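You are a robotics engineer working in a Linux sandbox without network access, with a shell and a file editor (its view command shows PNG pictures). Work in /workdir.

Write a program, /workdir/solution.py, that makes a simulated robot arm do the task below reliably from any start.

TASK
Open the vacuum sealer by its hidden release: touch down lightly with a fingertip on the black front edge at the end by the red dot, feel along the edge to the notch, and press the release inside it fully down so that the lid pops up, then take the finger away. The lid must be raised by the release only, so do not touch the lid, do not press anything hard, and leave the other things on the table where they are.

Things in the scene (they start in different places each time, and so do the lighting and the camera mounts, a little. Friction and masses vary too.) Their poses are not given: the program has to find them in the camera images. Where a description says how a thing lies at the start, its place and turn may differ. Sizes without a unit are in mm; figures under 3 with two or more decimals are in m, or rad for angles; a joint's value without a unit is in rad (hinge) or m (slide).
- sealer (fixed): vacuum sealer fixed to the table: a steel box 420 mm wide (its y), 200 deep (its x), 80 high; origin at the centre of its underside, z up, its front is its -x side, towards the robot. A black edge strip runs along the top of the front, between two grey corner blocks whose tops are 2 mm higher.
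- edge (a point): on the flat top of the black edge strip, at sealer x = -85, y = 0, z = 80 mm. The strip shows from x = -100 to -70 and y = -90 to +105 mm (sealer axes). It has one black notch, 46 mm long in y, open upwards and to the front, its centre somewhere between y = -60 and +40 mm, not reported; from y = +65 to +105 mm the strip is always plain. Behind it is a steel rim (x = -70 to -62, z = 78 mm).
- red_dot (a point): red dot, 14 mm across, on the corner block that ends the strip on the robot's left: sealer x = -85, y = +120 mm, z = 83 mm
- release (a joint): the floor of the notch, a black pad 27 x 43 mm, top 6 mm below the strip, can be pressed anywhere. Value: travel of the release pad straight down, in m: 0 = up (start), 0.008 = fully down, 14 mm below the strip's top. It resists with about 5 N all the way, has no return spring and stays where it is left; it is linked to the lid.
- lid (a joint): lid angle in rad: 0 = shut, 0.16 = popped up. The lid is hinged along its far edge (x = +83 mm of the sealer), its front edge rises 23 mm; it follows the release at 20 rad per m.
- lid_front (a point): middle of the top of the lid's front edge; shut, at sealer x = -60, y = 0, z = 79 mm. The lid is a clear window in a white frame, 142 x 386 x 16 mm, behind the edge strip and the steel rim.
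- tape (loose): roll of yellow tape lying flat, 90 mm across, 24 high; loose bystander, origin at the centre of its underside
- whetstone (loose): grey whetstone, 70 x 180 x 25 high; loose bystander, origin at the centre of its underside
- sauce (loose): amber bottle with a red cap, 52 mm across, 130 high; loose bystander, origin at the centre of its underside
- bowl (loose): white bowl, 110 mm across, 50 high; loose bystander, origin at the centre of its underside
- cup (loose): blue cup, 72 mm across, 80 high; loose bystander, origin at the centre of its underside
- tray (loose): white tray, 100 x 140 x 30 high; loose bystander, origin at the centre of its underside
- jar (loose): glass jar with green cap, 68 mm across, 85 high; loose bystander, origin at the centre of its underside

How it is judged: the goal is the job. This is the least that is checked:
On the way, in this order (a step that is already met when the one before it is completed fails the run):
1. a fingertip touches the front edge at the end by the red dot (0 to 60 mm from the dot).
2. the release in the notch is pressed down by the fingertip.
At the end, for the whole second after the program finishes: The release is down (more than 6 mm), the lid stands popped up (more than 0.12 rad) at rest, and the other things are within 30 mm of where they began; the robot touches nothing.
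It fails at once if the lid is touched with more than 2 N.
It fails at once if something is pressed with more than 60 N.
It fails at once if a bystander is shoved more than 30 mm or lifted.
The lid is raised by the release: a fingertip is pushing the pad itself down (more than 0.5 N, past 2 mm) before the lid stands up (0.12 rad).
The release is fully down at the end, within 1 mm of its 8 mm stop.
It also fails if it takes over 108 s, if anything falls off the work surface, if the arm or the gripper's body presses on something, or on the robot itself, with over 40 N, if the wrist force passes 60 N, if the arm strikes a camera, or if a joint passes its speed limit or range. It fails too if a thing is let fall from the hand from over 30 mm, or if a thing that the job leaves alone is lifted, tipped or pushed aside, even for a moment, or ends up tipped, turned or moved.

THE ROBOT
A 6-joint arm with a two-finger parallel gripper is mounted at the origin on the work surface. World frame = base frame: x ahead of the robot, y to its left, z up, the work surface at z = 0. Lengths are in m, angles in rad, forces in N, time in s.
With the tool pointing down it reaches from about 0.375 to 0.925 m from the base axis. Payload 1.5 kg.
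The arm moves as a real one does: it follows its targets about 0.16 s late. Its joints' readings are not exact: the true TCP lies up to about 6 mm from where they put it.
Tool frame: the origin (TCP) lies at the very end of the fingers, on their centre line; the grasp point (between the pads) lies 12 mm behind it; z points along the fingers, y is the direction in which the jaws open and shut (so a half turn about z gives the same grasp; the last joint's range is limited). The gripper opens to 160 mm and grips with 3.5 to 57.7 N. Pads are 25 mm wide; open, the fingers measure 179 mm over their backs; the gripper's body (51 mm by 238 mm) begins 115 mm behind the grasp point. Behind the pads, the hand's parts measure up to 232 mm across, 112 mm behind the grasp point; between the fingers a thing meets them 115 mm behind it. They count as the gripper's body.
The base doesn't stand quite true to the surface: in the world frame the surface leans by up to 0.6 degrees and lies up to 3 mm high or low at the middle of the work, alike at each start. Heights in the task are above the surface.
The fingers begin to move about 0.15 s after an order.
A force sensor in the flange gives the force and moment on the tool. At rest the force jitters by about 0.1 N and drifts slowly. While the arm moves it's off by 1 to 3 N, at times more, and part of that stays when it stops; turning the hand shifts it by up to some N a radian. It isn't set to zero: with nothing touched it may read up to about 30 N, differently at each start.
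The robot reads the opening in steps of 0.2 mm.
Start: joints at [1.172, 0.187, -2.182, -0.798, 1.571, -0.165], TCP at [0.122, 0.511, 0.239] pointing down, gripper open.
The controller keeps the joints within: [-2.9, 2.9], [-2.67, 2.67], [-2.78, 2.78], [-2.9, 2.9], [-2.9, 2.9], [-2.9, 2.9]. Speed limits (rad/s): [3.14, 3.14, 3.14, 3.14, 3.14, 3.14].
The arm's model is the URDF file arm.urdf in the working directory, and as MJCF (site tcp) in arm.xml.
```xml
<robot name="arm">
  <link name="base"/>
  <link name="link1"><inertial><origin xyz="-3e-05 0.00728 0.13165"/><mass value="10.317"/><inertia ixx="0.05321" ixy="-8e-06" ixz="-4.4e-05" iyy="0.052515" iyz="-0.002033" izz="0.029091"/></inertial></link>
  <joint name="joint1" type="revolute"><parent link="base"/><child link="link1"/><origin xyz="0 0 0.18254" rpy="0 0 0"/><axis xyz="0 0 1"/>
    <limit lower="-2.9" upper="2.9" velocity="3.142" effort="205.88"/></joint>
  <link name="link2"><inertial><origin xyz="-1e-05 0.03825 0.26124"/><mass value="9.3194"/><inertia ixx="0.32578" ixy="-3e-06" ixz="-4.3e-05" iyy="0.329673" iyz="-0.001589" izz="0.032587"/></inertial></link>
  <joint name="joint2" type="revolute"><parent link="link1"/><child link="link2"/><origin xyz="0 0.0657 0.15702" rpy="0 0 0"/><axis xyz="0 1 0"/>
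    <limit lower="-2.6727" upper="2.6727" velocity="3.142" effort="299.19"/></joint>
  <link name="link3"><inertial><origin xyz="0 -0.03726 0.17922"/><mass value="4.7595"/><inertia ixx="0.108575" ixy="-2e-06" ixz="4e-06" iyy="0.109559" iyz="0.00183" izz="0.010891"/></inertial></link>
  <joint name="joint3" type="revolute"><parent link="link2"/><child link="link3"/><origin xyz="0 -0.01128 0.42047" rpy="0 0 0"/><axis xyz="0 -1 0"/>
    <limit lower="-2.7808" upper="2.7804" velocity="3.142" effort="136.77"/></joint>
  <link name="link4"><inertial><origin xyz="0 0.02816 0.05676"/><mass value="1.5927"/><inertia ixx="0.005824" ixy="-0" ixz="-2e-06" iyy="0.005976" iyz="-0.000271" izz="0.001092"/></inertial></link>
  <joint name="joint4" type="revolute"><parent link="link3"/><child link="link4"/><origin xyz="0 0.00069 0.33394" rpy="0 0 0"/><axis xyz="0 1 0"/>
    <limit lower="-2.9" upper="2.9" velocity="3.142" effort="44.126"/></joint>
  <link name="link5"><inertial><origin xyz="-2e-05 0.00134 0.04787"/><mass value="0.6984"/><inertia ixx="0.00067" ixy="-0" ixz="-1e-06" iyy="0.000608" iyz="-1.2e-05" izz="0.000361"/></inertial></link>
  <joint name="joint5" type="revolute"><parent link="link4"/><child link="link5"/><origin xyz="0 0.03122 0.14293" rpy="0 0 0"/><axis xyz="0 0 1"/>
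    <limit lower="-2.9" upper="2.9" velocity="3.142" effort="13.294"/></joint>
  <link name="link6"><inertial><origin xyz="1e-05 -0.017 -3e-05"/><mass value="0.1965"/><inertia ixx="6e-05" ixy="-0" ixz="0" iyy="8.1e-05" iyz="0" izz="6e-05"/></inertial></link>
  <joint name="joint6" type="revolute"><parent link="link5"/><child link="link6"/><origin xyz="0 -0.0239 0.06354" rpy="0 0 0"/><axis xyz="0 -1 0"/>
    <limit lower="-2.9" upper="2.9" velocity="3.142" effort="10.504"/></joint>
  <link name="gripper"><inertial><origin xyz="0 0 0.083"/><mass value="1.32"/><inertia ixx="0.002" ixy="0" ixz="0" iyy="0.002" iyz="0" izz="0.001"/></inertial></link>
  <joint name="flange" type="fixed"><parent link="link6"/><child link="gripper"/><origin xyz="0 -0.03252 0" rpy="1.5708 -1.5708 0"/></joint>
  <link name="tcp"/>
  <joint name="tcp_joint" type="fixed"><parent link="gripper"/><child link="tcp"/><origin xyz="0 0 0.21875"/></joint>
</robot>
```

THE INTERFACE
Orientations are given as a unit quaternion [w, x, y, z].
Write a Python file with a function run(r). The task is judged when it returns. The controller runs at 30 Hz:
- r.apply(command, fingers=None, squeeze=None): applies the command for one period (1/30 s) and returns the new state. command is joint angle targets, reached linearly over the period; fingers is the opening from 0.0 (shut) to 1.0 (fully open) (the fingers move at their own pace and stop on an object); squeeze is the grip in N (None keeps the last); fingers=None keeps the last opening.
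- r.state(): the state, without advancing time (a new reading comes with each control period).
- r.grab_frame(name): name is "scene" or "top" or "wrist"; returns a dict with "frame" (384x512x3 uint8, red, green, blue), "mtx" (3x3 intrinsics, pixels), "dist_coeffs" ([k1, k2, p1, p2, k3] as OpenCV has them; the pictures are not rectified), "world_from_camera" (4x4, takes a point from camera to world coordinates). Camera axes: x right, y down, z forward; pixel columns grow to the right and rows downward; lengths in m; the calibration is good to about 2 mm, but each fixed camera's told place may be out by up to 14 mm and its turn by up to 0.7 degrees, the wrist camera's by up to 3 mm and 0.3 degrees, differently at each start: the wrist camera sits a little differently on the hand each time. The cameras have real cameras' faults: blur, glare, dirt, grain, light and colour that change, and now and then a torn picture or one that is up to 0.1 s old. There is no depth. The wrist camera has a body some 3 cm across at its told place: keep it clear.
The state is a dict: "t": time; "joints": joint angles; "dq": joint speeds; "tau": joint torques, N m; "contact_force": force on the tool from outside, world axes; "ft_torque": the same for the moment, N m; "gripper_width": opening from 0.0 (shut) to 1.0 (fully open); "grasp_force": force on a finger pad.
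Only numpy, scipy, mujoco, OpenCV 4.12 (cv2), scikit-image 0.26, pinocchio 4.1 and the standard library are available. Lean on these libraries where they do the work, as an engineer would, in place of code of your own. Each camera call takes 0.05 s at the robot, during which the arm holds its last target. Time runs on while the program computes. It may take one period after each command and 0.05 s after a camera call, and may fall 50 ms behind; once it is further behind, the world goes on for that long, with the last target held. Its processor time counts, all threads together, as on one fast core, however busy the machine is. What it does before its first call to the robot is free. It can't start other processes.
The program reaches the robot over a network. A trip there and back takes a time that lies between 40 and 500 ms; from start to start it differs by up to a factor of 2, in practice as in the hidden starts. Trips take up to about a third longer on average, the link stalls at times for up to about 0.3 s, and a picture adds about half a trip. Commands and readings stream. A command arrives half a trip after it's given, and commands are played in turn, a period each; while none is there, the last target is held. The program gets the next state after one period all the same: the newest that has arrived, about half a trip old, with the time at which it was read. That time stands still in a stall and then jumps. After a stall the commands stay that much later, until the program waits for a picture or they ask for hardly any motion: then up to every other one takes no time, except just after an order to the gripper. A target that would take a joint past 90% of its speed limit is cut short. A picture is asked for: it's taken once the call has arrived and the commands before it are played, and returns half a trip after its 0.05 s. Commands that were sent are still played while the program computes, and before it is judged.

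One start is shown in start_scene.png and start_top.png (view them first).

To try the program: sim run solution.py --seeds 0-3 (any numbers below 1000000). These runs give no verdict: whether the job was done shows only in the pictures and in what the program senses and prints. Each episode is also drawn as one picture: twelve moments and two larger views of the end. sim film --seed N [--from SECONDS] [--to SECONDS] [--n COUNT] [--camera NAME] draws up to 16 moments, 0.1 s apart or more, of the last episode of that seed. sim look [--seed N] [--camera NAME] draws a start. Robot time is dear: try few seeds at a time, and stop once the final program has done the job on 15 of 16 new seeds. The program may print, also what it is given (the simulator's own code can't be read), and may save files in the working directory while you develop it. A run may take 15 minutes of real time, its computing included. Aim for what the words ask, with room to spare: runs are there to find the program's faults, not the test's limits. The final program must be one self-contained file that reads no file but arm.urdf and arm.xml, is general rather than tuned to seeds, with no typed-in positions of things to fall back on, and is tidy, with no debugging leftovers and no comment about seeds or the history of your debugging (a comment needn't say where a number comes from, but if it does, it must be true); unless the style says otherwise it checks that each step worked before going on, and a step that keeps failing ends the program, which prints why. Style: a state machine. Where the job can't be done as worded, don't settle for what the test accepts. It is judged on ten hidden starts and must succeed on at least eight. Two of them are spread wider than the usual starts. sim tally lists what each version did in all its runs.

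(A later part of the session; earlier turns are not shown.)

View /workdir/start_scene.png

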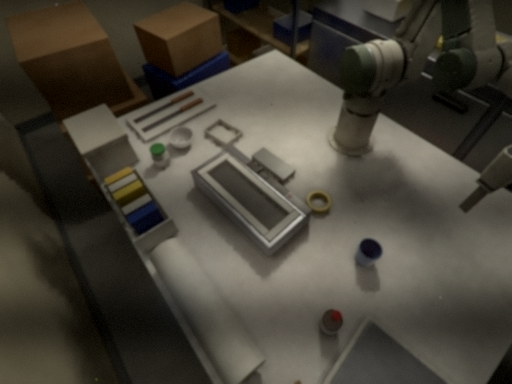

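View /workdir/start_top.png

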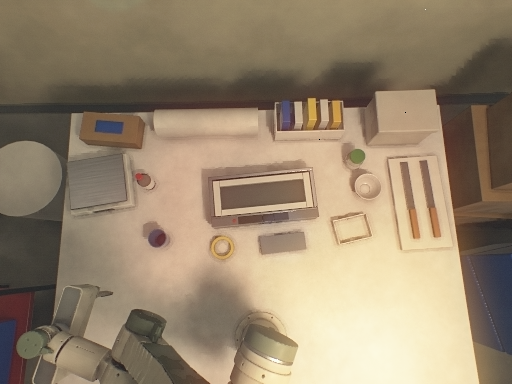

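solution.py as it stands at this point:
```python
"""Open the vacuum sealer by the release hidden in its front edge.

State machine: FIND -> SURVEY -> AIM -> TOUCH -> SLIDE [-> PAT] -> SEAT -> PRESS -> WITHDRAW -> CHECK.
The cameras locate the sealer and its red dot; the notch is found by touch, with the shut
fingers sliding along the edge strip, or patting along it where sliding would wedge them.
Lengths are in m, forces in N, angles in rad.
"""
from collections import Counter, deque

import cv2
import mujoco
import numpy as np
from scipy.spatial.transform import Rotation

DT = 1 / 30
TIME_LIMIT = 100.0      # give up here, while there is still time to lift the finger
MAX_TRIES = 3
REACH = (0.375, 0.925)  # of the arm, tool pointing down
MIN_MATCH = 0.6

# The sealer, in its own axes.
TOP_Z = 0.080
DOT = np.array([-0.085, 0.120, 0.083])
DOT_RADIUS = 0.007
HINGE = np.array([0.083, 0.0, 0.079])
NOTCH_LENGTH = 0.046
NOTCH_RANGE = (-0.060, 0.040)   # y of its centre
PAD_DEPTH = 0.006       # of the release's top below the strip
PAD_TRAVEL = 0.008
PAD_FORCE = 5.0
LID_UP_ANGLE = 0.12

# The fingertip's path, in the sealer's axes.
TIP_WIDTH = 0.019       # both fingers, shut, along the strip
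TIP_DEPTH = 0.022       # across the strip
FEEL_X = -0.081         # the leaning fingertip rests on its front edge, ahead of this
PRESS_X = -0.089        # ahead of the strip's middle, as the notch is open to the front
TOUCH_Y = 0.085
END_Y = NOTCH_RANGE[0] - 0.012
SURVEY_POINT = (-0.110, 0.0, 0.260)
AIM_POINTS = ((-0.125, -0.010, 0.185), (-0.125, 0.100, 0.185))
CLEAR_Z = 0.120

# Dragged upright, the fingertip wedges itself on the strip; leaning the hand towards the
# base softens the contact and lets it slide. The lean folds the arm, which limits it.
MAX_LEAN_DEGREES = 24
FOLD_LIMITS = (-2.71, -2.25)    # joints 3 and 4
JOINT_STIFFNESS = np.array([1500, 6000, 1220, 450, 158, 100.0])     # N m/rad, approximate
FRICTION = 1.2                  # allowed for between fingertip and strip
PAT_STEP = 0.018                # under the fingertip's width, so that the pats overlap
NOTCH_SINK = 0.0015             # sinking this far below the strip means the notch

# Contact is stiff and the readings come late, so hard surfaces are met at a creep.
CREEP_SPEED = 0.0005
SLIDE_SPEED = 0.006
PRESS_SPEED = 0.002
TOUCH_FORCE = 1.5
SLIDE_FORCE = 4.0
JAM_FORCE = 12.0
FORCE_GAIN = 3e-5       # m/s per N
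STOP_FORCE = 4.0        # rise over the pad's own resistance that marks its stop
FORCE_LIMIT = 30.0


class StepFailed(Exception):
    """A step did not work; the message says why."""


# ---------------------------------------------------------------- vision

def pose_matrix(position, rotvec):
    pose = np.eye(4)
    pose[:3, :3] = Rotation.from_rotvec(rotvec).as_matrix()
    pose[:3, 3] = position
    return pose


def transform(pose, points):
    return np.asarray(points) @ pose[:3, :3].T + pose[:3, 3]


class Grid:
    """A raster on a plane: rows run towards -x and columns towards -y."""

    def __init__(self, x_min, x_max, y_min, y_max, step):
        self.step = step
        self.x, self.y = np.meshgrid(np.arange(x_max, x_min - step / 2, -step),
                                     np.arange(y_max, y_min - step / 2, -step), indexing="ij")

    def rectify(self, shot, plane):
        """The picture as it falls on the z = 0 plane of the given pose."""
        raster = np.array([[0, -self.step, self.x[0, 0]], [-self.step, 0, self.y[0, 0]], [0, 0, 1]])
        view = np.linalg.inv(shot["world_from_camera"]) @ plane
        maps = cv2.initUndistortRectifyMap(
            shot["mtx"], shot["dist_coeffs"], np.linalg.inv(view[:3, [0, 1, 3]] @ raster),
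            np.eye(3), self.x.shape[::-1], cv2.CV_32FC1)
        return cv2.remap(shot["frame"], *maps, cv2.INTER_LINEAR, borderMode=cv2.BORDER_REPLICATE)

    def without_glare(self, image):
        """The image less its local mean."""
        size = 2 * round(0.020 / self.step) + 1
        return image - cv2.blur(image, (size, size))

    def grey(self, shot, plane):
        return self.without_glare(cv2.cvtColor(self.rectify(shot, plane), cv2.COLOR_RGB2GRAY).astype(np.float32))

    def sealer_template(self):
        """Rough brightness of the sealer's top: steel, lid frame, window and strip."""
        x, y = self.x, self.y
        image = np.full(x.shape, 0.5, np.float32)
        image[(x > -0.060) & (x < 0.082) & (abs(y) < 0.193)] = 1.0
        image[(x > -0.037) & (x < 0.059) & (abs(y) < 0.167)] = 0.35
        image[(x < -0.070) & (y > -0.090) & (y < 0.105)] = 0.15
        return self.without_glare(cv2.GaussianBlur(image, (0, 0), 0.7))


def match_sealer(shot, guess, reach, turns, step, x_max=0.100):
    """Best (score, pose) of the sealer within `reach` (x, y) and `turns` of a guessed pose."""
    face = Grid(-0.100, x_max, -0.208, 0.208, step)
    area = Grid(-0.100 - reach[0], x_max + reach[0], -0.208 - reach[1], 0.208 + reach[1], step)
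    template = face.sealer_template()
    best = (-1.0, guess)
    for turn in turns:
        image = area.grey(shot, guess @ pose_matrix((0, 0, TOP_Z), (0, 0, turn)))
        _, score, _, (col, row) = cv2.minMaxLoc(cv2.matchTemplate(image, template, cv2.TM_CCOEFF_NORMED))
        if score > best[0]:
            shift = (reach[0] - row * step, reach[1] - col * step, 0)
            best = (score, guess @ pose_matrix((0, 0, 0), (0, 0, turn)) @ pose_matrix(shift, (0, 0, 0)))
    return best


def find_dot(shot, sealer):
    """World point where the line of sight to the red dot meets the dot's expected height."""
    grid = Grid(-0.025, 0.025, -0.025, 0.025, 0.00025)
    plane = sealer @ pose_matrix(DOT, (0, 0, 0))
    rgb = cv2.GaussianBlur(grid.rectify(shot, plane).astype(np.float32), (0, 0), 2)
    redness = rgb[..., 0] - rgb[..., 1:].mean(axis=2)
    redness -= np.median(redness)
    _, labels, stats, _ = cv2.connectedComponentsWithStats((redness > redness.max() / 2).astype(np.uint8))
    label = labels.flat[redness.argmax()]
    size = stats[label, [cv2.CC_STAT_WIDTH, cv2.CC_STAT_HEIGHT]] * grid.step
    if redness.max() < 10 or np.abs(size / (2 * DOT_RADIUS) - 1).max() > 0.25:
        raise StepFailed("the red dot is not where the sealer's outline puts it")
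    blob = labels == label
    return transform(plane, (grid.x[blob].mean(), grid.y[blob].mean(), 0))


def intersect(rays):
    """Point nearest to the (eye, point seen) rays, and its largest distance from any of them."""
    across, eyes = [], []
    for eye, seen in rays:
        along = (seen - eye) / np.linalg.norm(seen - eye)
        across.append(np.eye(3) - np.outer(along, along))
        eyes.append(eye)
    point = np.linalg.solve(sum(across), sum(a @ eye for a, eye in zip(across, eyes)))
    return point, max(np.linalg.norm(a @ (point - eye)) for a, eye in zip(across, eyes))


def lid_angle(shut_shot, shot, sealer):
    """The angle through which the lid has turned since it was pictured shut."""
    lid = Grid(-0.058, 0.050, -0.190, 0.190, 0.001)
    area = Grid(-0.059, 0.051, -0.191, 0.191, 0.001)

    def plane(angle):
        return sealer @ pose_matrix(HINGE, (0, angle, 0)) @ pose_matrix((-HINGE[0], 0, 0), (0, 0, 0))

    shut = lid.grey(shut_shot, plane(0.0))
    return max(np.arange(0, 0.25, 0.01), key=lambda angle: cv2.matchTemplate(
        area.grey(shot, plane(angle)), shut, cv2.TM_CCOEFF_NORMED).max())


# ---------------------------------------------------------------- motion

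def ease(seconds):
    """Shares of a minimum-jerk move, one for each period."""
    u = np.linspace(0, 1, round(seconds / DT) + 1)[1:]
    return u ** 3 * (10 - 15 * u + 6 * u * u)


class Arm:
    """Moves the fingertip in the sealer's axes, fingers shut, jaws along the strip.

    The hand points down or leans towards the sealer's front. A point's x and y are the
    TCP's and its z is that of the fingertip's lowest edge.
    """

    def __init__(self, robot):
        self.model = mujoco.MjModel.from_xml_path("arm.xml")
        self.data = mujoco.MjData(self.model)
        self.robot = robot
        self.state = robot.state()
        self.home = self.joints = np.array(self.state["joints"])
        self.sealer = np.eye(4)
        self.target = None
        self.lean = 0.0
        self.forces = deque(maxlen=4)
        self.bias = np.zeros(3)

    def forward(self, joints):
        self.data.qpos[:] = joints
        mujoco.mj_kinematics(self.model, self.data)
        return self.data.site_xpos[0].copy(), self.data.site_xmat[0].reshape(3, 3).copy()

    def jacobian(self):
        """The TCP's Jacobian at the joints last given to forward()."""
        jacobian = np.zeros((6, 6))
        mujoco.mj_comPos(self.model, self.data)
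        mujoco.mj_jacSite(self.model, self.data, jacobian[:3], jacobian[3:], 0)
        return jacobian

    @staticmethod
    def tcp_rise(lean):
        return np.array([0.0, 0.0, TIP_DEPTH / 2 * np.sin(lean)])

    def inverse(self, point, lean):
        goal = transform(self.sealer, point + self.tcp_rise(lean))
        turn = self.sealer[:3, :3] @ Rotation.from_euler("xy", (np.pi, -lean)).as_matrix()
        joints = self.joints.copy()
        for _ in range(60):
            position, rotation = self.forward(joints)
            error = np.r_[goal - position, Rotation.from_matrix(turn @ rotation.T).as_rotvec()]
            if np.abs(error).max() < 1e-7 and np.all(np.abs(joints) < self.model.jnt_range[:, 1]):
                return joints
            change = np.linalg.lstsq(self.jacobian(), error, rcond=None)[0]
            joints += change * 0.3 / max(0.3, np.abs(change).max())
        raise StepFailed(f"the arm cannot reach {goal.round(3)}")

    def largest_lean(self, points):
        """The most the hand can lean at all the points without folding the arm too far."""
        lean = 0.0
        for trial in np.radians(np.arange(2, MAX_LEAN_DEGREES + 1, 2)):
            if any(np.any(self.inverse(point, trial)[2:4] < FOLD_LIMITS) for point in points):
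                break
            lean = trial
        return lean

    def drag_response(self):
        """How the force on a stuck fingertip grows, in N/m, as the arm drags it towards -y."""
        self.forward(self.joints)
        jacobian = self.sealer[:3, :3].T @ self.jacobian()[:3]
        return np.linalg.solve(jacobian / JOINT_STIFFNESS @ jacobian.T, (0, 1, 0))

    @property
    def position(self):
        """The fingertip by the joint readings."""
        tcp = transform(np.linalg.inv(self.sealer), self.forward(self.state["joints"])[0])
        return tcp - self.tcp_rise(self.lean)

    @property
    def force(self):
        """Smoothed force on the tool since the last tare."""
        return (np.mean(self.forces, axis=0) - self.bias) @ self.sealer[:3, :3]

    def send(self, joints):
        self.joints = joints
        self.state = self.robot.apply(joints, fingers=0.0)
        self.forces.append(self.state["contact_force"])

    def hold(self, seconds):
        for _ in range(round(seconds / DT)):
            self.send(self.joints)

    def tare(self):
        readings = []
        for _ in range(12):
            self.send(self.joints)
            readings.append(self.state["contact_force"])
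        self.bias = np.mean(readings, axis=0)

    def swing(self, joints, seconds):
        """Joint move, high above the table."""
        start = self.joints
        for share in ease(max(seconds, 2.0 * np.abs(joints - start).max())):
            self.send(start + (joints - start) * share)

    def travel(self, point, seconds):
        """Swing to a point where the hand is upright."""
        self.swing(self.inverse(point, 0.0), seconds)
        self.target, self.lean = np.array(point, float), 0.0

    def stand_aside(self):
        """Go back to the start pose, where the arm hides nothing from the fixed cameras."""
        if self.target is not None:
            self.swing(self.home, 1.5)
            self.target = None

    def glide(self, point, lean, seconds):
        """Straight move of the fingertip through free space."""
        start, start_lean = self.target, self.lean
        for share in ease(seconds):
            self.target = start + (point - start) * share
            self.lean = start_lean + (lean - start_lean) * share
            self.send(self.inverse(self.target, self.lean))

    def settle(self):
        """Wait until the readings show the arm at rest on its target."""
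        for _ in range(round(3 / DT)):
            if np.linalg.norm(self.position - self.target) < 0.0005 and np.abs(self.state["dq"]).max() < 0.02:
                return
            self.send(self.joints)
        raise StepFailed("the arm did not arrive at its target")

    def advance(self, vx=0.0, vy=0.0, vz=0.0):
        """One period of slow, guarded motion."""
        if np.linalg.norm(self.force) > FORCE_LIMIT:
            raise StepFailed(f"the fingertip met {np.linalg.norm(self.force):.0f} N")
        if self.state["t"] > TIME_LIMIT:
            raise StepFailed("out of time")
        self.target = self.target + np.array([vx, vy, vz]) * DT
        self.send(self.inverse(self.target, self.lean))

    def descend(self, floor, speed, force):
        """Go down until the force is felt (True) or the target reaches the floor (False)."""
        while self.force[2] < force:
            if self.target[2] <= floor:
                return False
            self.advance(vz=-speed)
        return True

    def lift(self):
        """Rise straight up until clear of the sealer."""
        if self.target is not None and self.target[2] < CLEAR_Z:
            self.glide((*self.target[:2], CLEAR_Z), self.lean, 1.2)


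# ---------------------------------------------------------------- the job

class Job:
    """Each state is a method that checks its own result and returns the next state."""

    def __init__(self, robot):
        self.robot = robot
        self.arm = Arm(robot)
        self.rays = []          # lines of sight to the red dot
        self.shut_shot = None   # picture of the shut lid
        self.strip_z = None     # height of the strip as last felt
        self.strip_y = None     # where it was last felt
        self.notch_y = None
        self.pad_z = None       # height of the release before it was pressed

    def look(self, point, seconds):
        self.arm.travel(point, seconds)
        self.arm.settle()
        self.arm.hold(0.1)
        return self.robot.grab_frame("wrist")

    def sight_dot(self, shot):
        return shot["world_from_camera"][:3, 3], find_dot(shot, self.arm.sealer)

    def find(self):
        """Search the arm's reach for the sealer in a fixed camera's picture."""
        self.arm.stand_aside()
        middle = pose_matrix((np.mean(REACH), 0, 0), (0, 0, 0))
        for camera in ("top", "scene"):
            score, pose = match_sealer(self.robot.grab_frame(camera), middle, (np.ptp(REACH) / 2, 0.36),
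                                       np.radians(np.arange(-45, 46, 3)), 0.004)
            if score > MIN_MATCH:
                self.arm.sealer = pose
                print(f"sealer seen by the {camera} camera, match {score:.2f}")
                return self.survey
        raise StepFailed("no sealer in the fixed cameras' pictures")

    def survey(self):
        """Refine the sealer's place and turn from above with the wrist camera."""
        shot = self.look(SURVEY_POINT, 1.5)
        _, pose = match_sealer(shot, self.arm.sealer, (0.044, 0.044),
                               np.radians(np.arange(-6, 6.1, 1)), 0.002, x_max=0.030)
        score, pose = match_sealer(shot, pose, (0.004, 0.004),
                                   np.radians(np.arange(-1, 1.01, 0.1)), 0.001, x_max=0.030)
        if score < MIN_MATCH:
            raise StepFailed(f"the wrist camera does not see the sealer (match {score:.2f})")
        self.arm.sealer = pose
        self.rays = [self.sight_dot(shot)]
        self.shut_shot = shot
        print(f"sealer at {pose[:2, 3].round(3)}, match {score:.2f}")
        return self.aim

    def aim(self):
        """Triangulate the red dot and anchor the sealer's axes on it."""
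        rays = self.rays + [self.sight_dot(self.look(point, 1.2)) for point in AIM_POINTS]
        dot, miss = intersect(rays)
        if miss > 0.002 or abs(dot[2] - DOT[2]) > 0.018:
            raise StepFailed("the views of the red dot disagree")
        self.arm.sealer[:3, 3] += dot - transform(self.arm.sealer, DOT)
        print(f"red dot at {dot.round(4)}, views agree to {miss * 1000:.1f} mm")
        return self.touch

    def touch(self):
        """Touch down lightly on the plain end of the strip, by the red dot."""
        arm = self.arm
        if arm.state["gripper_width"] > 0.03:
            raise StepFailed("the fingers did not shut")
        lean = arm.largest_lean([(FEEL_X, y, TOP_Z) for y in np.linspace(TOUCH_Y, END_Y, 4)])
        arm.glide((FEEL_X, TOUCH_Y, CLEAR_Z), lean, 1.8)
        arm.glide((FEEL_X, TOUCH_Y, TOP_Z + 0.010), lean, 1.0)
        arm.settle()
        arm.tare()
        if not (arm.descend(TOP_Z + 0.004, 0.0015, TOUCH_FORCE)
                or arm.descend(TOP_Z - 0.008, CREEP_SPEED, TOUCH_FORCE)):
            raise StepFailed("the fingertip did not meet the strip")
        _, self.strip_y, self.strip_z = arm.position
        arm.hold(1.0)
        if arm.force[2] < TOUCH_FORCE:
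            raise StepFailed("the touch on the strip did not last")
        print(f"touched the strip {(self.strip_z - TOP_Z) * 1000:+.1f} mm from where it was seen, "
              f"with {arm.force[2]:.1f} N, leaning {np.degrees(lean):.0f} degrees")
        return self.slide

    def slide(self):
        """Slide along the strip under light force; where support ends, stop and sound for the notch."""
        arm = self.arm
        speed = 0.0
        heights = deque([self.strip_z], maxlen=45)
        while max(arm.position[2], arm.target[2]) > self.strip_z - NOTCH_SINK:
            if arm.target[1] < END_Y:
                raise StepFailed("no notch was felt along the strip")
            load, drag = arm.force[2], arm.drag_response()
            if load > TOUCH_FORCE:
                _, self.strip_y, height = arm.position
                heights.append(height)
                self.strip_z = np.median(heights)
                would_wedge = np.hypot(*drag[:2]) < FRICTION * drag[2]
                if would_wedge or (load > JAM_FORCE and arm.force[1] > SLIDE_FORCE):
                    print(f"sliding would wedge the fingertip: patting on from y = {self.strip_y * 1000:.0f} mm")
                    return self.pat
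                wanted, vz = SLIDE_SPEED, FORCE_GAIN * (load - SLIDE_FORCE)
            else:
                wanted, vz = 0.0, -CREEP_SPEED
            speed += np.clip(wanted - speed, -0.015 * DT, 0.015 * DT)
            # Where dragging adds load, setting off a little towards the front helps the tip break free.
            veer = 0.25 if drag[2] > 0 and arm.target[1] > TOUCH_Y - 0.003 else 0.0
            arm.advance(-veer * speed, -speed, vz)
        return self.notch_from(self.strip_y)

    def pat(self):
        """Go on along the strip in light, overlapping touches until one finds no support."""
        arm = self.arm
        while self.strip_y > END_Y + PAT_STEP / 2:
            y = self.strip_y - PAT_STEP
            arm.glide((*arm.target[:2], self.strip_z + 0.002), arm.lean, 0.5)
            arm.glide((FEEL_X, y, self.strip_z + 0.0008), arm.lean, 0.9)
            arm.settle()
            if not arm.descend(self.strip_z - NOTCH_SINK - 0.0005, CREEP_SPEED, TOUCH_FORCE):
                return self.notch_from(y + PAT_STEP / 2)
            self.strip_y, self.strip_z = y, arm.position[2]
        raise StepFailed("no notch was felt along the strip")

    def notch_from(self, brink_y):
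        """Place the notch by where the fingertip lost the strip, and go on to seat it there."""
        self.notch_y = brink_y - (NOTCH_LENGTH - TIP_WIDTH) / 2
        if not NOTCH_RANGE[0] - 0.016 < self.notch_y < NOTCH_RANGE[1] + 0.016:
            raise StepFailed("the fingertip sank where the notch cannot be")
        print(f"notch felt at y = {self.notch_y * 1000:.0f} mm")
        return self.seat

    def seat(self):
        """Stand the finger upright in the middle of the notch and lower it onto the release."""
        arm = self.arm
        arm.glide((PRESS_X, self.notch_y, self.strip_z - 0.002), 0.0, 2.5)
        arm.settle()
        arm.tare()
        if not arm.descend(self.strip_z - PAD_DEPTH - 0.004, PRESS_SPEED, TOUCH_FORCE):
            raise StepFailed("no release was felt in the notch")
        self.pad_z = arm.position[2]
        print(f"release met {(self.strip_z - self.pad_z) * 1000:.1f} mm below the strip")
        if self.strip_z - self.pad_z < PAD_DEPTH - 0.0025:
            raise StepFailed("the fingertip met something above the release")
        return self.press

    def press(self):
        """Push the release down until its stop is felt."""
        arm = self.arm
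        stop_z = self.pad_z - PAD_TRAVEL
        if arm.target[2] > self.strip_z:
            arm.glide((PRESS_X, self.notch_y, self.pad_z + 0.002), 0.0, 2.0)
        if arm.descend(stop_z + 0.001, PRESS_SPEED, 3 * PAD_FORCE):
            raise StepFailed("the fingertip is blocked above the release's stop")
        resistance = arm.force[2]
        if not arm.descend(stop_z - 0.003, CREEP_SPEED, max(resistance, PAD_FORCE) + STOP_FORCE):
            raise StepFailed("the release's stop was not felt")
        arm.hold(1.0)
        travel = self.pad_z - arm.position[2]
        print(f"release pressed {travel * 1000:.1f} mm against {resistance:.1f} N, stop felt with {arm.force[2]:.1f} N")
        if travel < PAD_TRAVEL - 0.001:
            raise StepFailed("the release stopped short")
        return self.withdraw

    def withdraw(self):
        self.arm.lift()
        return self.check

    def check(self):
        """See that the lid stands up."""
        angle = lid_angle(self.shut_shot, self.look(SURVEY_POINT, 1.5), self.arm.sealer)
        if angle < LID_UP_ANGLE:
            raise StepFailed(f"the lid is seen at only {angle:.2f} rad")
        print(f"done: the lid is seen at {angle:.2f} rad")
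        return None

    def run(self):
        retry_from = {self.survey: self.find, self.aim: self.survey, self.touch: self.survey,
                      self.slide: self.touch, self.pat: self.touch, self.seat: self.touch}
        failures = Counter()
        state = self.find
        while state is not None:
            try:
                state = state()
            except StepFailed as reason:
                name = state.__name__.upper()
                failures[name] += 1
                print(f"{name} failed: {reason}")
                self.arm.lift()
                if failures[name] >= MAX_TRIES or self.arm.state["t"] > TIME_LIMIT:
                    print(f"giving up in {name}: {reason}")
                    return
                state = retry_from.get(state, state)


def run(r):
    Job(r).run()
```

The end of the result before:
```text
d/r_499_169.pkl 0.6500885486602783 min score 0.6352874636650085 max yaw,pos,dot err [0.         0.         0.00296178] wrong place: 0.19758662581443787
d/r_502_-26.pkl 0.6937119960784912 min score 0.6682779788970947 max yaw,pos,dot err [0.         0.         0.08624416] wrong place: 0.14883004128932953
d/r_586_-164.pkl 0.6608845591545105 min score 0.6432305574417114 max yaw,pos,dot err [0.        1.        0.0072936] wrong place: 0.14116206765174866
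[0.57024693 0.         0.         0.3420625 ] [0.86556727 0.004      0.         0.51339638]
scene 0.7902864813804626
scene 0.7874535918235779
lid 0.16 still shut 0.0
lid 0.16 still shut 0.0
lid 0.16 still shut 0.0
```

```bash
cd /workdir; python3 - <<'E'
s=open('solution.py').read()
s=s.replace("MIN_MATCH = 0.6\n","FAR_MATCH = 0.55        # least template scores: fixed cameras, wrist camera\nNEAR_MATCH = 0.40\n").replace("score > MIN_MATCH","score > FAR_MATCH").replace("score < MIN_MATCH","score < NEAR_MATCH")
open('solution.py','w').write(s)
E
sim run solution.py --seeds 2000-2003 | grep -v drawn
```

```text
seed 2000: ran (78.15 s)
  peaks (forces smoothed over 0.04 s; joint_speed as a share of its limit): {'wrist_N': 16.04, 'joint_speed': 0.3}
  printed:
    sealer seen by the top camera, match 0.84
    sealer at [ 0.522 -0.054], match 0.73
    red dot at [0.4359 0.0683 0.0821], views agree to 0.2 mm
    touched the strip -1.5 mm from where it was seen, with 7.5 N, leaning 8 degrees
    sliding would wedge the fingertip: patting on from y = 13 mm
    notch felt at y = -27 mm
    release met 6.2 mm below the strip
    release pressed 8.0 mm against 5.5 N, stop felt with 14.9 N
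    done: the lid is seen at 0.16 rad
seed 2001: ran (78.08 s)
  peaks (forces smoothed over 0.04 s; joint_speed as a share of its limit): {'wrist_N': 15.77, 'joint_speed': 0.31}
  printed:
    sealer seen by the top camera, match 0.73
    sealer at [ 0.584 -0.059], match 0.76
    red dot at [0.4767 0.0454 0.0809], views agree to 0.2 mm
    touched the strip -0.2 mm from where it was seen, with 6.6 N, leaning 16 degrees
    sliding would wedge the fingertip: patting on from y = 26 mm
    notch felt at y = -32 mm
    release met 6.5 mm below the strip
    release pressed 8.0 mm against 5.6 N, stop felt with 14.1 N
    done: the lid is seen at 0.16 rad
seed 2002: ran (74.81 s)
  peaks (forces smoothed over 0.04 s; joint_speed as a share of its limit): {'wrist_N': 15.98, 'joint_speed': 0.3}
  printed:
    sealer seen by the top camera, match 0.58
    sealer at [0.581 0.069], match 0.68
    red dot at [0.5117 0.1946 0.0805], views agree to 0.2 mm
    touched the strip -0.9 mm from where it was seen, with 6.2 N, leaning 16 degrees
    notch felt at y = -47 mm
    release met 6.1 mm below the strip
    release pressed 8.0 mm against 5.8 N, stop felt with 14.8 N
    done: the lid is seen at 0.16 rad
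seed 2003: ran (70.29 s)
  peaks (forces smoothed over 0.04 s; joint_speed as a share of its limit): {'wrist_N': 15.55, 'joint_speed': 0.32}
  printed:
    sealer seen by the top camera, match 0.79
    sealer at [0.617 0.004], match 0.68
    red dot at [0.5087 0.1088 0.0783], views agree to 0.1 mm
    touched the strip +1.9 mm from where it was seen, with 6.1 N, leaning 18 degrees
    notch felt at y = -47 mm
    release met 6.2 mm below the strip
    release pressed 8.0 mm against 5.6 N, stop felt with 13.9 N
    done: the lid is seen at 0.16 rad
4 run
```

```bash
cd /workdir; sim run solution.py --seeds 2004-2009 | grep -v drawn
```

```text
seed 2004: ran (84.36 s)
  peaks (forces smoothed over 0.04 s; joint_speed as a share of its limit): {'wrist_N': 15.05, 'joint_speed': 0.3}
  printed:
    sealer seen by the top camera, match 0.76
    sealer at [ 0.52  -0.083], match 0.70
    red dot at [0.4263 0.0337 0.0797], views agree to 0.1 mm
    touched the strip +1.0 mm from where it was seen, with 7.3 N, leaning 6 degrees
    sliding would wedge the fingertip: patting on from y = 85 mm
    notch felt at y = -63 mm
    release met 5.9 mm below the strip
    release pressed 8.0 mm against 5.6 N, stop felt with 14.0 N
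    done: the lid is seen at 0.16 rad
seed 2005: ran (24.35 s)
  peaks (forces smoothed over 0.04 s; joint_speed as a share of its limit): {'wrist_N': 3.49, 'joint_speed': 0.29}
  printed:
    sealer seen by the top camera, match 0.77
    SURVEY failed: the red dot is not where the sealer's outline puts it
    sealer seen by the top camera, match 0.77
    SURVEY failed: the red dot is not where the sealer's outline puts it
    sealer seen by the top camera, match 0.77
    SURVEY failed: the red dot is not where the sealer's outline puts it
    giving up in SURVEY: the red dot is not where the sealer's outline puts it
seed 2006: ran (21.47 s)
  peaks (forces smoothed over 0.04 s; joint_speed as a share of its limit): {'wrist_N': 2.84, 'joint_speed': 0.3}
  printed:
    sealer seen by the top camera, match 0.79
    SURVEY failed: the red dot is not where the sealer's outline puts it
    sealer seen by the top camera, match 0.79
    SURVEY failed: the red dot is not where the sealer's outline puts it
    sealer seen by the top camera, match 0.79
    SURVEY failed: the red dot is not where the sealer's outline puts it
    giving up in SURVEY: the red dot is not where the sealer's outline puts it
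seed 2007: ran (62.59 s)
  peaks (forces smoothed over 0.04 s; joint_speed as a share of its limit): {'wrist_N': 15.54, 'joint_speed': 0.32}
  printed:
    sealer seen by the top camera, match 0.76
    sealer at [0.62  0.091], match 0.64
    red dot at [0.5273 0.21   0.0786], views agree to 0.1 mm
    touched the strip +1.0 mm from where it was seen, with 6.2 N, leaning 20 degrees
    notch felt at y = 2 mm
    release met 6.2 mm below the strip
    release pressed 8.1 mm against 5.4 N, stop felt with 13.8 N
    done: the lid is seen at 0.16 rad
seed 2008: ran (63.39 s)
  peaks (forces smoothed over 0.04 s; joint_speed as a share of its limit): {'wrist_N': 15.28, 'joint_speed': 0.29}
  printed:
    sealer seen by the top camera, match 0.82
    sealer at [0.509 0.102], match 0.67
    red dot at [0.4492 0.24   0.0808], views agree to 0.2 mm
    touched the strip -1.4 mm from where it was seen, with 7.8 N, leaning 4 degrees
    notch felt at y = 15 mm
    release met 5.7 mm below the strip
    release pressed 8.0 mm against 5.6 N, stop felt with 14.1 N
    done: the lid is seen at 0.16 rad
seed 2009: ran (72.68 s)
  peaks (forces smoothed over 0.04 s; joint_speed as a share of its limit): {'wrist_N': 16.49, 'joint_speed': 0.3}
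  printed:
    sealer seen by the top camera, match 0.67
    sealer at [0.57  0.058], match 0.73
    red dot at [0.4883 0.1771 0.0803], views agree to 0.3 mm
    touched the strip -0.3 mm from where it was seen, with 6.4 N, leaning 16 degrees
    notch felt at y = -41 mm
    release met 6.3 mm below the strip
    release pressed 7.9 mm against 5.1 N, stop felt with 14.6 N
    done: the lid is seen at 0.16 rad
6 run
```

```bash
cd /workdir; mkdir -p old; mv d/r_* old/; sed 's/^MAX_TRIES = 3/MAX_TRIES = 1/' solution.py | cat - tail.py > dbg.py; sim run dbg.py --seeds 2005-2006 | grep pkl; cat > a9.py <<'E'
from solution import *
import pickle,glob
o=[]
for n in sorted(glob.glob('d/r_*')):
    L,F=pickle.load(open(n,'rb'));_,f,g=F[1]
    _,p=match_sealer(f,g,(.044,.044),np.radians(np.arange(-6,6.1,1)),.002,.03);s,p=match_sealer(f,p,(.004,.004),np.radians(np.arange(-1,1.01,.1)),.001,.03);print(s,p[:2,3]-g[:2,3])
    grid = Grid(-0.025, 0.025, -0.025, 0.025, 0.00025);im=grid.rectify(f,p@pose_matrix(DOT,(0,0,0)));rgb=cv2.GaussianBlur(im.astype(np.float32),(0,0),2)
    r=rgb[...,0]-rgb[...,1:].mean(2);r-=np.median(r);print(r.max(),r[100,100],rgb[100,100])
    o.append(np.hstack([f['frame'],cv2.resize(im,(384,384)),cv2.resize(np.clip(r/r.max()*255,0,255).astype(np.uint8),(384,384))[...,None].repeat(3,2)]))
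cv2.imwrite('m.png',np.vstack(o)[...,::-1])
E
python3 a9.py
```

View /workdir/m.png

```text
    d/r_527_26.pkl
    d/r_562_67.pkl
0.563122570514679 [-0.01400467  0.03917367]
3.7818832 -0.50403595 [72.640305 73.39707  72.15232 ]
0.6439685225486755 [-0.02411562 -0.03979242]
17.762398 -2.832138 [66.244255 64.47872  66.516785]
```

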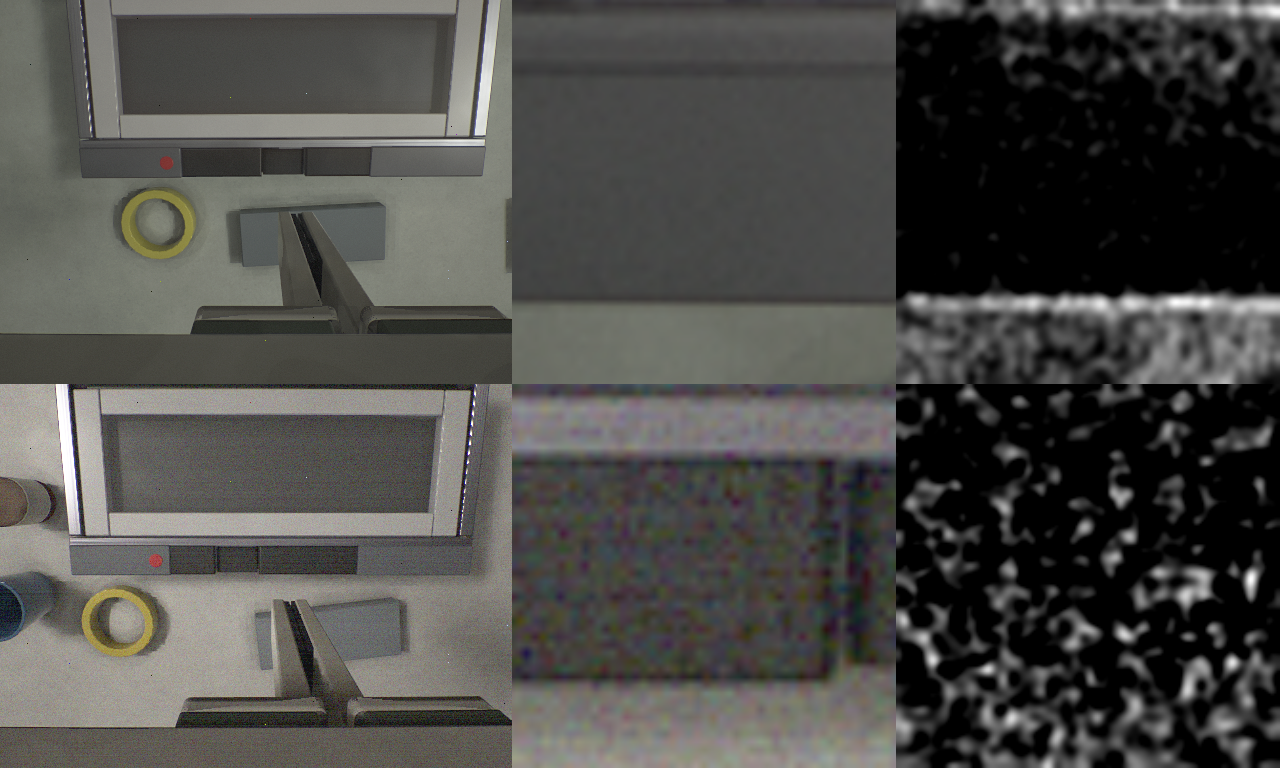

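```bash
cd /workdir; python3 - <<'E'
s=open('solution.py').read()
def rep(a,b):
    global s
    assert s.count(a)==1,a
    s=s.replace(a,b)
rep('''        _, pose = match_sealer(shot, self.arm.sealer, (0.044, 0.044),
                               np.radians(np.arange(-6, 6.1, 1)), 0.002, x_max=0.030)
        score, pose = match_sealer(shot, pose, (0.004, 0.004),
                                   np.radians(np.arange(-1, 1.01, 0.1)), 0.001, x_max=0.030)
''','''        score, pose = refine_sealer(shot, self.arm.sealer)
''')
rep('''def intersect(''','''def refine_sealer(shot, guess):
    """(score, pose) from a wrist picture: the long edges give the turn and x, the red dot gives y."""
    _, pose = match_sealer(shot, guess, (0.044, 0), np.radians(np.arange(-6, 6.1, 0.5)), 0.002, x_max=0.030)
    pose[:3, 3] += find_dot(shot, pose) - transform(pose, DOT)
    return match_sealer(shot, pose, (0.004, 0), np.radians(np.arange(-1, 1.01, 0.1)), 0.001, x_max=0.030)


def intersect(''')
rep("Grid(-0.025, 0.025, -0.025, 0.025, 0.00025)","Grid(-0.016, 0.016, -0.055, 0.055, 0.00025)")
rep("(0, 0), 2)\n    redness = rgb[..., 0] - rgb[..., 1:].mean(axis=2)","(0, 0), 4)\n    redness = rgb[..., 0] - rgb[..., 1:].max(axis=2)")
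open('solution.py','w').write(s)
E
cat > a10.py <<'E'
from solution import *
import pickle,glob,time
rng=np.random.default_rng(0);v,u=np.mgrid[:384,:512]
C=[]
for n in sorted(glob.glob('d/r_*')+glob.glob('old/r_*')):
    L,F=pickle.load(open(n,'rb'));C.append((n,F[1][1],F[1][2],[x[1] for x in F[2:4]]))
for n in glob.glob('d/p[12]_*'):
    F=pickle.load(open(n,'rb'));c,y=F['pose'];C.append((n,F[0],pose_matrix((*c,0),(0,0,y)),[]))
for n,f,g,more in C:
    t=time.process_time();s0,p0=refine_sealer(f,g);t=time.process_time()-t;o=[]
    for k in range(25):
        c=rng.uniform([80,40],[450,200]);w=rng.uniform(60,160);f2=dict(f)
        f2['frame']=np.clip(f['frame']*rng.uniform(.5,1.1,)*rng.uniform(.9,1.1,3)+rng.normal(0,6,(384,512,3))+rng.uniform(0,100)*np.exp(-((u-c[0])**2+(v-c[1])**2)/2/w**2)[...,None],0,255).astype(np.uint8)
        try:s,p=refine_sealer(f2,p0@pose_matrix((*rng.uniform(-.04,.04,2),0),(0,0,rng.uniform(-.06,.06))))
        except StepFailed: print('fail');continue
        o.append((s,np.degrees(p[1,0]-p0[1,0]),np.linalg.norm(p[:2,3]-p0[:2,3])*1e3))
    o=np.array(o);print(n,'%.2f t %.2f'%(s0,t),'min %.2f'%o[:,0].min(),np.abs(o[:,1:]).max(0).round(2), more and intersect([(x['world_from_camera'][:3,3],find_dot(x,p0)) for x in [f]+more]))
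E
python3 a10.py
```

```text
d/r_527_26.pkl 0.52 t 0.19 min 0.51 [0.2  1.15] []
d/r_562_67.pkl 0.62 t 0.18 min 0.59 [0.15 0.76] []
old/r_499_169.pkl 0.60 t 0.20 min 0.57 [0.1  1.22] (array([0.42261201, 0.29523892, 0.07953223]), np.float64(0.00016212151920947824))
old/r_502_-26.pkl 0.66 t 0.19 min 0.64 [0.08 0.83] (array([0.40725743, 0.08530536, 0.07988102]), np.float64(0.00016785379745257956))
old/r_586_-164.pkl 0.63 t 0.18 min 0.61 [0.13 1.14] (array([ 0.50486605, -0.04200692,  0.07992807]), np.float64(0.00024349579345246217))
d/p1_5701.pkl 0.61 t 0.17 min 0.59 [0.07 1.04] []
d/p2_5510.pkl 0.60 t 0.18 min 0.59 [0.06 1.22] []
d/p1_5764.pkl 0.73 t 0.21 min 0.68 [0.11 0.82] []
```

```bash
cd /workdir; sed -i 's/^NEAR_MATCH = 0.40/NEAR_MATCH = 0.30/' solution.py; sim run solution.py --seeds 3000-3005 | grep -v -e drawn
```

```text
seed 3000: ran (69.53 s)
  peaks (forces smoothed over 0.04 s; joint_speed as a share of its limit): {'wrist_N': 15.3, 'joint_speed': 0.29}
  printed:
    sealer seen by the top camera, match 0.77
    sealer at [ 0.509 -0.056], match 0.65
    red dot at [0.4388 0.074  0.0795], views agree to 0.2 mm
    touched the strip +1.0 mm from where it was seen, with 7.3 N, leaning 6 degrees
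    notch felt at y = -42 mm
    release met 5.9 mm below the strip
    release pressed 8.0 mm against 5.8 N, stop felt with 14.5 N
    done: the lid is seen at 0.16 rad
seed 3001: ran (68.22 s)
  peaks (forces smoothed over 0.04 s; joint_speed as a share of its limit): {'wrist_N': 16.55, 'joint_speed': 0.29}
  printed:
    sealer seen by the top camera, match 0.73
    sealer at [0.555 0.16 ], match 0.55
    red dot at [0.4597 0.2724 0.0819], views agree to 0.1 mm
    touched the strip -2.5 mm from where it was seen, with 6.3 N, leaning 16 degrees
    notch felt at y = 9 mm
    release met 6.1 mm below the strip
    release pressed 8.0 mm against 5.3 N, stop felt with 14.4 N
    done: the lid is seen at 0.16 rad
seed 3002: ran (64.81 s)
  peaks (forces smoothed over 0.04 s; joint_speed as a share of its limit): {'wrist_N': 16.35, 'joint_speed': 0.3}
  printed:
    sealer seen by the top camera, match 0.79
    sealer at [0.516 0.04 ], match 0.69
    red dot at [0.4353 0.1625 0.0824], views agree to 0.2 mm
    touched the strip -2.4 mm from where it was seen, with 7.4 N, leaning 6 degrees
    notch felt at y = 29 mm
    release met 5.8 mm below the strip
    release pressed 8.0 mm against 5.5 N, stop felt with 15.1 N
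    done: the lid is seen at 0.16 rad
seed 3003: ran (70.72 s)
  peaks (forces smoothed over 0.04 s; joint_speed as a share of its limit): {'wrist_N': 16.01, 'joint_speed': 0.3}
  printed:
    sealer seen by the top camera, match 0.75
    sealer at [ 0.518 -0.035], match 0.63
    red dot at [0.4235 0.0777 0.0818], views agree to 0.2 mm
    touched the strip -1.2 mm from where it was seen, with 7.3 N, leaning 6 degrees
    sliding would wedge the fingertip: patting on from y = 52 mm
    notch felt at y = 12 mm
    release met 6.2 mm below the strip
    release pressed 7.9 mm against 5.7 N, stop felt with 14.8 N
    done: the lid is seen at 0.16 rad
seed 3004: ran (74.71 s)
  peaks (forces smoothed over 0.04 s; joint_speed as a share of its limit): {'wrist_N': 16.16, 'joint_speed': 0.3}
  printed:
    sealer seen by the top camera, match 0.74
    sealer at [0.534 0.06 ], match 0.67
    red dot at [0.443  0.1765 0.0815], views agree to 0.2 mm
    touched the strip -1.3 mm from where it was seen, with 6.6 N, leaning 12 degrees
    notch felt at y = -43 mm
    release met 6.2 mm below the strip
    release pressed 8.0 mm against 5.5 N, stop felt with 14.7 N
    done: the lid is seen at 0.16 rad
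seed 3005: ran (62.66 s)
  peaks (forces smoothed over 0.04 s; joint_speed as a share of its limit): {'wrist_N': 15.24, 'joint_speed': 0.3}
  printed:
    sealer seen by the scene camera, match 0.77
    sealer at [0.591 0.114], match 0.74
    red dot at [0.4957 0.2268 0.0814], views agree to 0.1 mm
    touched the strip -1.8 mm from where it was seen, with 5.5 N, leaning 18 degrees
    notch felt at y = 23 mm
    release met 6.1 mm below the strip
    release pressed 8.0 mm against 5.9 N, stop felt with 13.7 N
    done: the lid is seen at 0.15 rad
6 run
```

```bash
cd /workdir; sim run solution.py --seeds 3006-3010 | grep -v -e drawn
```

```text
seed 3006: ran (69.68 s)
  peaks (forces smoothed over 0.04 s; joint_speed as a share of its limit): {'wrist_N': 16.05, 'joint_speed': 0.3}
  printed:
    sealer seen by the top camera, match 0.75
    sealer at [0.61  0.011], match 0.58
    red dot at [0.532  0.1371 0.0804], views agree to 0.2 mm
    touched the strip -0.5 mm from where it was seen, with 6.1 N, leaning 18 degrees
    notch felt at y = -19 mm
    release met 6.2 mm below the strip
    release pressed 8.0 mm against 5.6 N, stop felt with 14.3 N
    done: the lid is seen at 0.16 rad
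seed 3007: ran (64.56 s)
  peaks (forces smoothed over 0.04 s; joint_speed as a share of its limit): {'wrist_N': 14.81, 'joint_speed': 0.29}
  printed:
    sealer seen by the top camera, match 0.64
    sealer at [0.588 0.162], match 0.64
    red dot at [0.4949 0.2759 0.0808], views agree to 0.4 mm
    touched the strip -1.5 mm from where it was seen, with 5.9 N, leaning 18 degrees
    notch felt at y = 10 mm
    release met 6.0 mm below the strip
    release pressed 8.1 mm against 5.9 N, stop felt with 14.0 N
    done: the lid is seen at 0.16 rad
seed 3008: ran (60.63 s)
  peaks (forces smoothed over 0.04 s; joint_speed as a share of its limit): {'wrist_N': 15.04, 'joint_speed': 0.3}
  printed:
    sealer seen by the top camera, match 0.77
    sealer at [0.549 0.193], match 0.54
    red dot at [0.4518 0.3037 0.0803], views agree to 0.2 mm
    touched the strip -1.0 mm from where it was seen, with 6.3 N, leaning 16 degrees
    notch felt at y = 16 mm
    release met 6.2 mm below the strip
    release pressed 7.8 mm against 5.5 N, stop felt with 13.6 N
    done: the lid is seen at 0.16 rad
seed 3009: ran (58.72 s)
  peaks (forces smoothed over 0.04 s; joint_speed as a share of its limit): {'wrist_N': 15.65, 'joint_speed': 0.3}
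  printed:
    sealer seen by the top camera, match 0.78
    sealer at [ 0.561 -0.008], match 0.58
    red dot at [0.4989 0.1269 0.0789], views agree to 0.2 mm
    touched the strip +1.1 mm from where it was seen, with 6.6 N, leaning 14 degrees
    notch felt at y = 24 mm
    release met 6.0 mm below the strip
    release pressed 8.0 mm against 5.2 N, stop felt with 14.2 N
    done: the lid is seen at 0.16 rad
seed 3010: ran (76.5 s)
  peaks (forces smoothed over 0.04 s; joint_speed as a share of its limit): {'wrist_N': 16.61, 'joint_speed': 0.34}
  printed:
    sealer seen by the top camera, match 0.76
    sealer at [ 0.579 -0.104], match 0.66
    red dot at [0.5133 0.0282 0.0818], views agree to 0.1 mm
    touched the strip -1.3 mm from where it was seen, with 6.4 N, leaning 18 degrees
    notch felt at y = -39 mm
    release met 6.3 mm below the strip
    release pressed 8.0 mm against 5.7 N, stop felt with 14.9 N
    done: the lid is seen at 0.16 rad
5 run
```

```bash
cd /workdir; sim run solution.py --seeds 3011-3015 | grep -v -e drawn; sim tally | tail -30; python3 -c "
import cv2,glob,numpy as np
ims=[cv2.resize(cv2.imread(glob.glob('pics/film_*_%d.png'%s)[0])[675:],(480,180),interpolation=cv2.INTER_AREA) for s in range(3000,3016)]
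cv2.imwrite('m.png',np.vstack([np.hstack(ims[i:i+4]) for i in range(0,16,4)]))"
```

View /workdir/m.png

```text
seed 3011: ran (78.71 s)
  peaks (forces smoothed over 0.04 s; joint_speed as a share of its limit): {'wrist_N': 17.37, 'joint_speed': 0.3}
  printed:
    sealer seen by the top camera, match 0.82
    sealer at [0.572 0.077], match 0.67
    red dot at [0.4849 0.1961 0.0814], views agree to 0.2 mm
    touched the strip -1.6 mm from where it was seen, with 6.1 N, leaning 16 degrees
    notch felt at y = -59 mm
    release met 6.2 mm below the strip
    release pressed 8.0 mm against 5.3 N, stop felt with 15.3 N
    done: the lid is seen at 0.16 rad
seed 3012: ran (68.59 s)
  peaks (forces smoothed over 0.04 s; joint_speed as a share of its limit): {'wrist_N': 14.1, 'joint_speed': 0.29}
  printed:
    sealer seen by the top camera, match 0.78
    sealer at [0.505 0.028], match 0.72
    red dot at [0.4255 0.1512 0.0837], views agree to 0.3 mm
    touched the strip -3.6 mm from where it was seen, with 7.0 N, leaning 4 degrees
    notch felt at y = 3 mm
    release met 5.8 mm below the strip
    release pressed 8.0 mm against 5.3 N, stop felt with 13.0 N
    done: the lid is seen at 0.16 rad
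seed 3013: ran (69.41 s)
  peaks (forces smoothed over 0.04 s; joint_speed as a share of its limit): {'wrist_N': 15.85, 'joint_speed': 0.3}
  printed:
    sealer seen by the top camera, match 0.79
    sealer at [ 0.507 -0.005], match 0.63
    red dot at [0.437  0.1249 0.0794], views agree to 0.1 mm
    touched the strip +0.8 mm from where it was seen, with 7.9 N, leaning 4 degrees
    notch felt at y = -34 mm
    release met 5.8 mm below the strip
    release pressed 8.0 mm against 5.7 N, stop felt with 14.9 N
    done: the lid is seen at 0.15 rad
seed 3014: ran (69.41 s)
  peaks (forces smoothed over 0.04 s; joint_speed as a share of its limit): {'wrist_N': 16.76, 'joint_speed': 0.3}
  printed:
    sealer seen by the top camera, match 0.69
    sealer at [ 0.539 -0.157], match 0.70
    red dot at [ 0.4312 -0.0564  0.082 ], views agree to 0.1 mm
    touched the strip -0.9 mm from where it was seen, with 6.7 N, leaning 12 degrees
    sliding would wedge the fingertip: patting on from y = 85 mm
    notch felt at y = 26 mm
    release met 6.4 mm below the strip
    release pressed 8.1 mm against 6.1 N, stop felt with 15.2 N
    done: the lid is seen at 0.16 rad
seed 3015: ran (64.15 s)
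  peaks (forces smoothed over 0.04 s; joint_speed as a share of its limit): {'wrist_N': 15.32, 'joint_speed': 0.33}
  printed:
    sealer seen by the top camera, match 0.83
    sealer at [ 0.6   -0.071], match 0.75
    red dot at [0.5224 0.0535 0.0825], views agree to 0.2 mm
    touched the strip -2.1 mm from where it was seen, with 5.7 N, leaning 18 degrees
    notch felt at y = 23 mm
    release met 6.2 mm below the strip
    release pressed 8.0 mm against 5.1 N, stop felt with 13.7 N
    done: the lid is seen at 0.16 rad
5 run
version 1, p0.py: 1 runs, on seeds 1; peak wrist force 0 N, highest fall 0 mm, largest shift of a thing to be left alone 0 mm
version 2, p1x.py: 2 runs, on seeds 1-2; peak wrist force 1 N, highest fall 0 mm, largest shift of a thing to be left alone 0 mm
version 3, p2x.py: 1 runs, on seeds 2; peak wrist force 18 N, highest fall 0 mm, largest shift of a thing to be left alone 0 mm
version 4, dbg.py: 2 runs, on seeds 2-3; peak wrist force 34 N, highest fall 0 mm, largest shift of a thing to be left alone 0 mm
version 5, dbg.py: 2 runs, on seeds 3-4; peak wrist force 15 N, highest fall 0 mm, largest shift of a thing to be left alone 0 mm
version 6, dbg.py: 3 runs, on seeds 103,114,148; peak wrist force 30 N, highest fall 0 mm, largest shift of a thing to be left alone 0 mm
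version 7, dbg.py: 3 runs, on seeds 103,114,153; peak wrist force 19 N, highest fall 0 mm, largest shift of a thing to be left alone 0 mm
version 8, dbg.py: 3 runs, on seeds 109,114,130; peak wrist force 16 N, highest fall 0 mm, largest shift of a thing to be left alone 0 mm
version 9, solution.py: 4 runs, on seeds 1000-1003; peak wrist force 17 N, highest fall 0 mm, largest shift of a thing to be left alone 0 mm
version 10, solution.py: 10 runs, on seeds 2000-2009; peak wrist force 16 N, highest fall 0 mm, largest shift of a thing to be left alone 0 mm
version 11, dbg.py: 2 runs, on seeds 2005-2006; peak wrist force 2 N, highest fall 0 mm, largest shift of a thing to be left alone 0 mm
version 12, solution.py as it stands: 16 runs, on seeds 3000-3015; peak wrist force 17 N, highest fall 0 mm, largest shift of a thing to be left alone 0 mm
```

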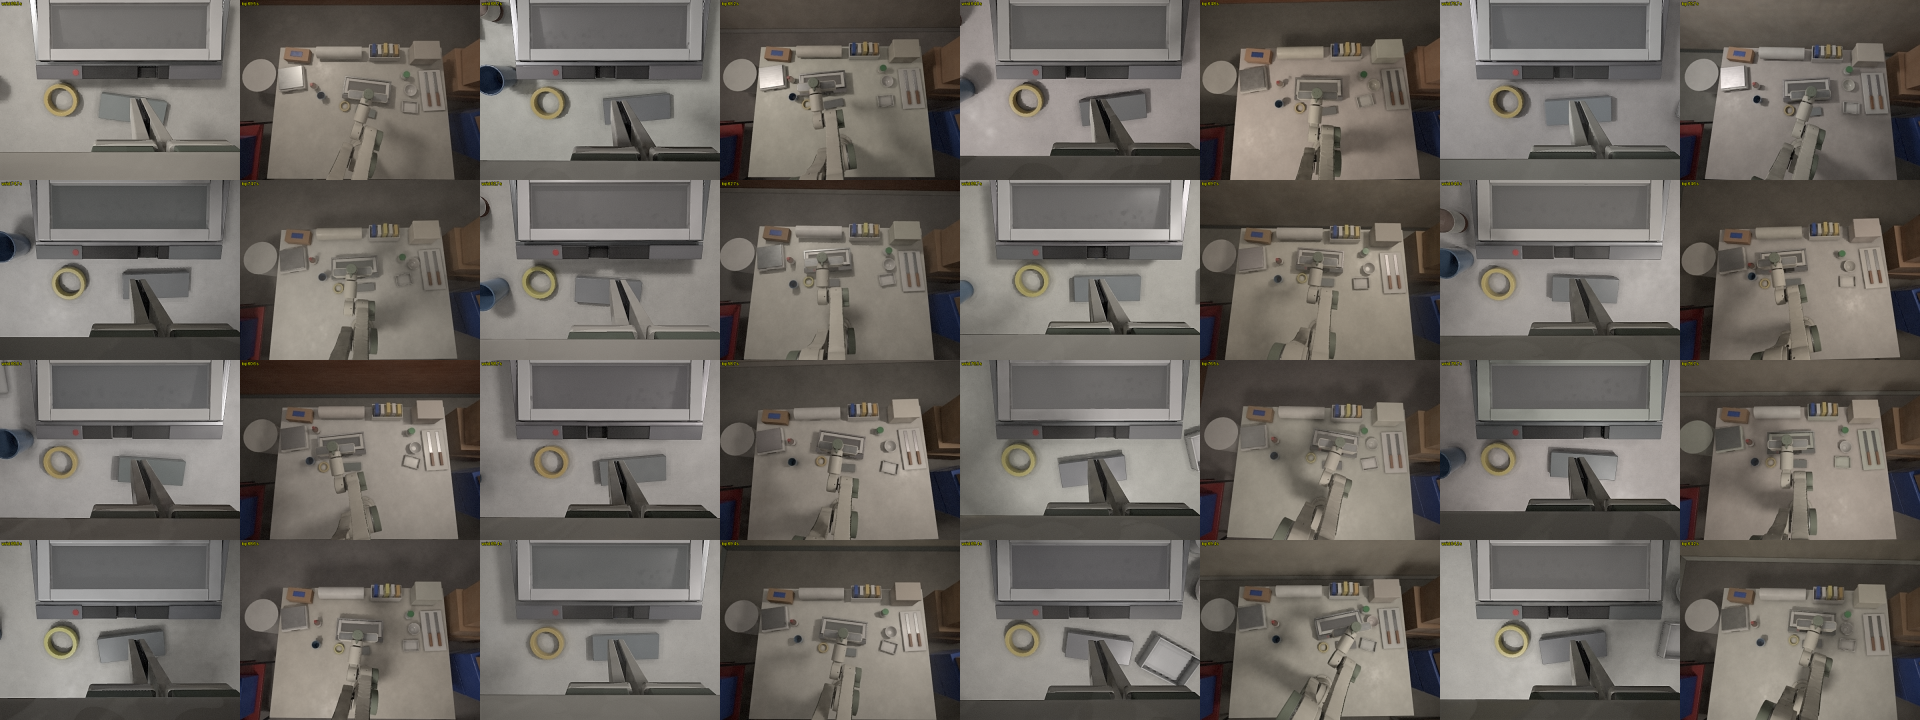

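```bash
cd /workdir; rm -rf a[0-9]*.py p[0-9]*.py dbg.py tail.py pl.py plot.py lib.py ortho.py v1.py m.png m2.png d old looks __pycache__; ls; wc -l solution.py; sim tally | tail -1
```

```text
arm.urdf
arm.xml
pics
solution.py
start_scene.png
start_top.png
525 solution.py
version 12, solution.py as it stands: 16 runs, on seeds 3000-3015; peak wrist force 17 N, highest fall 0 mm, largest shift of a thing to be left alone 0 mm
```

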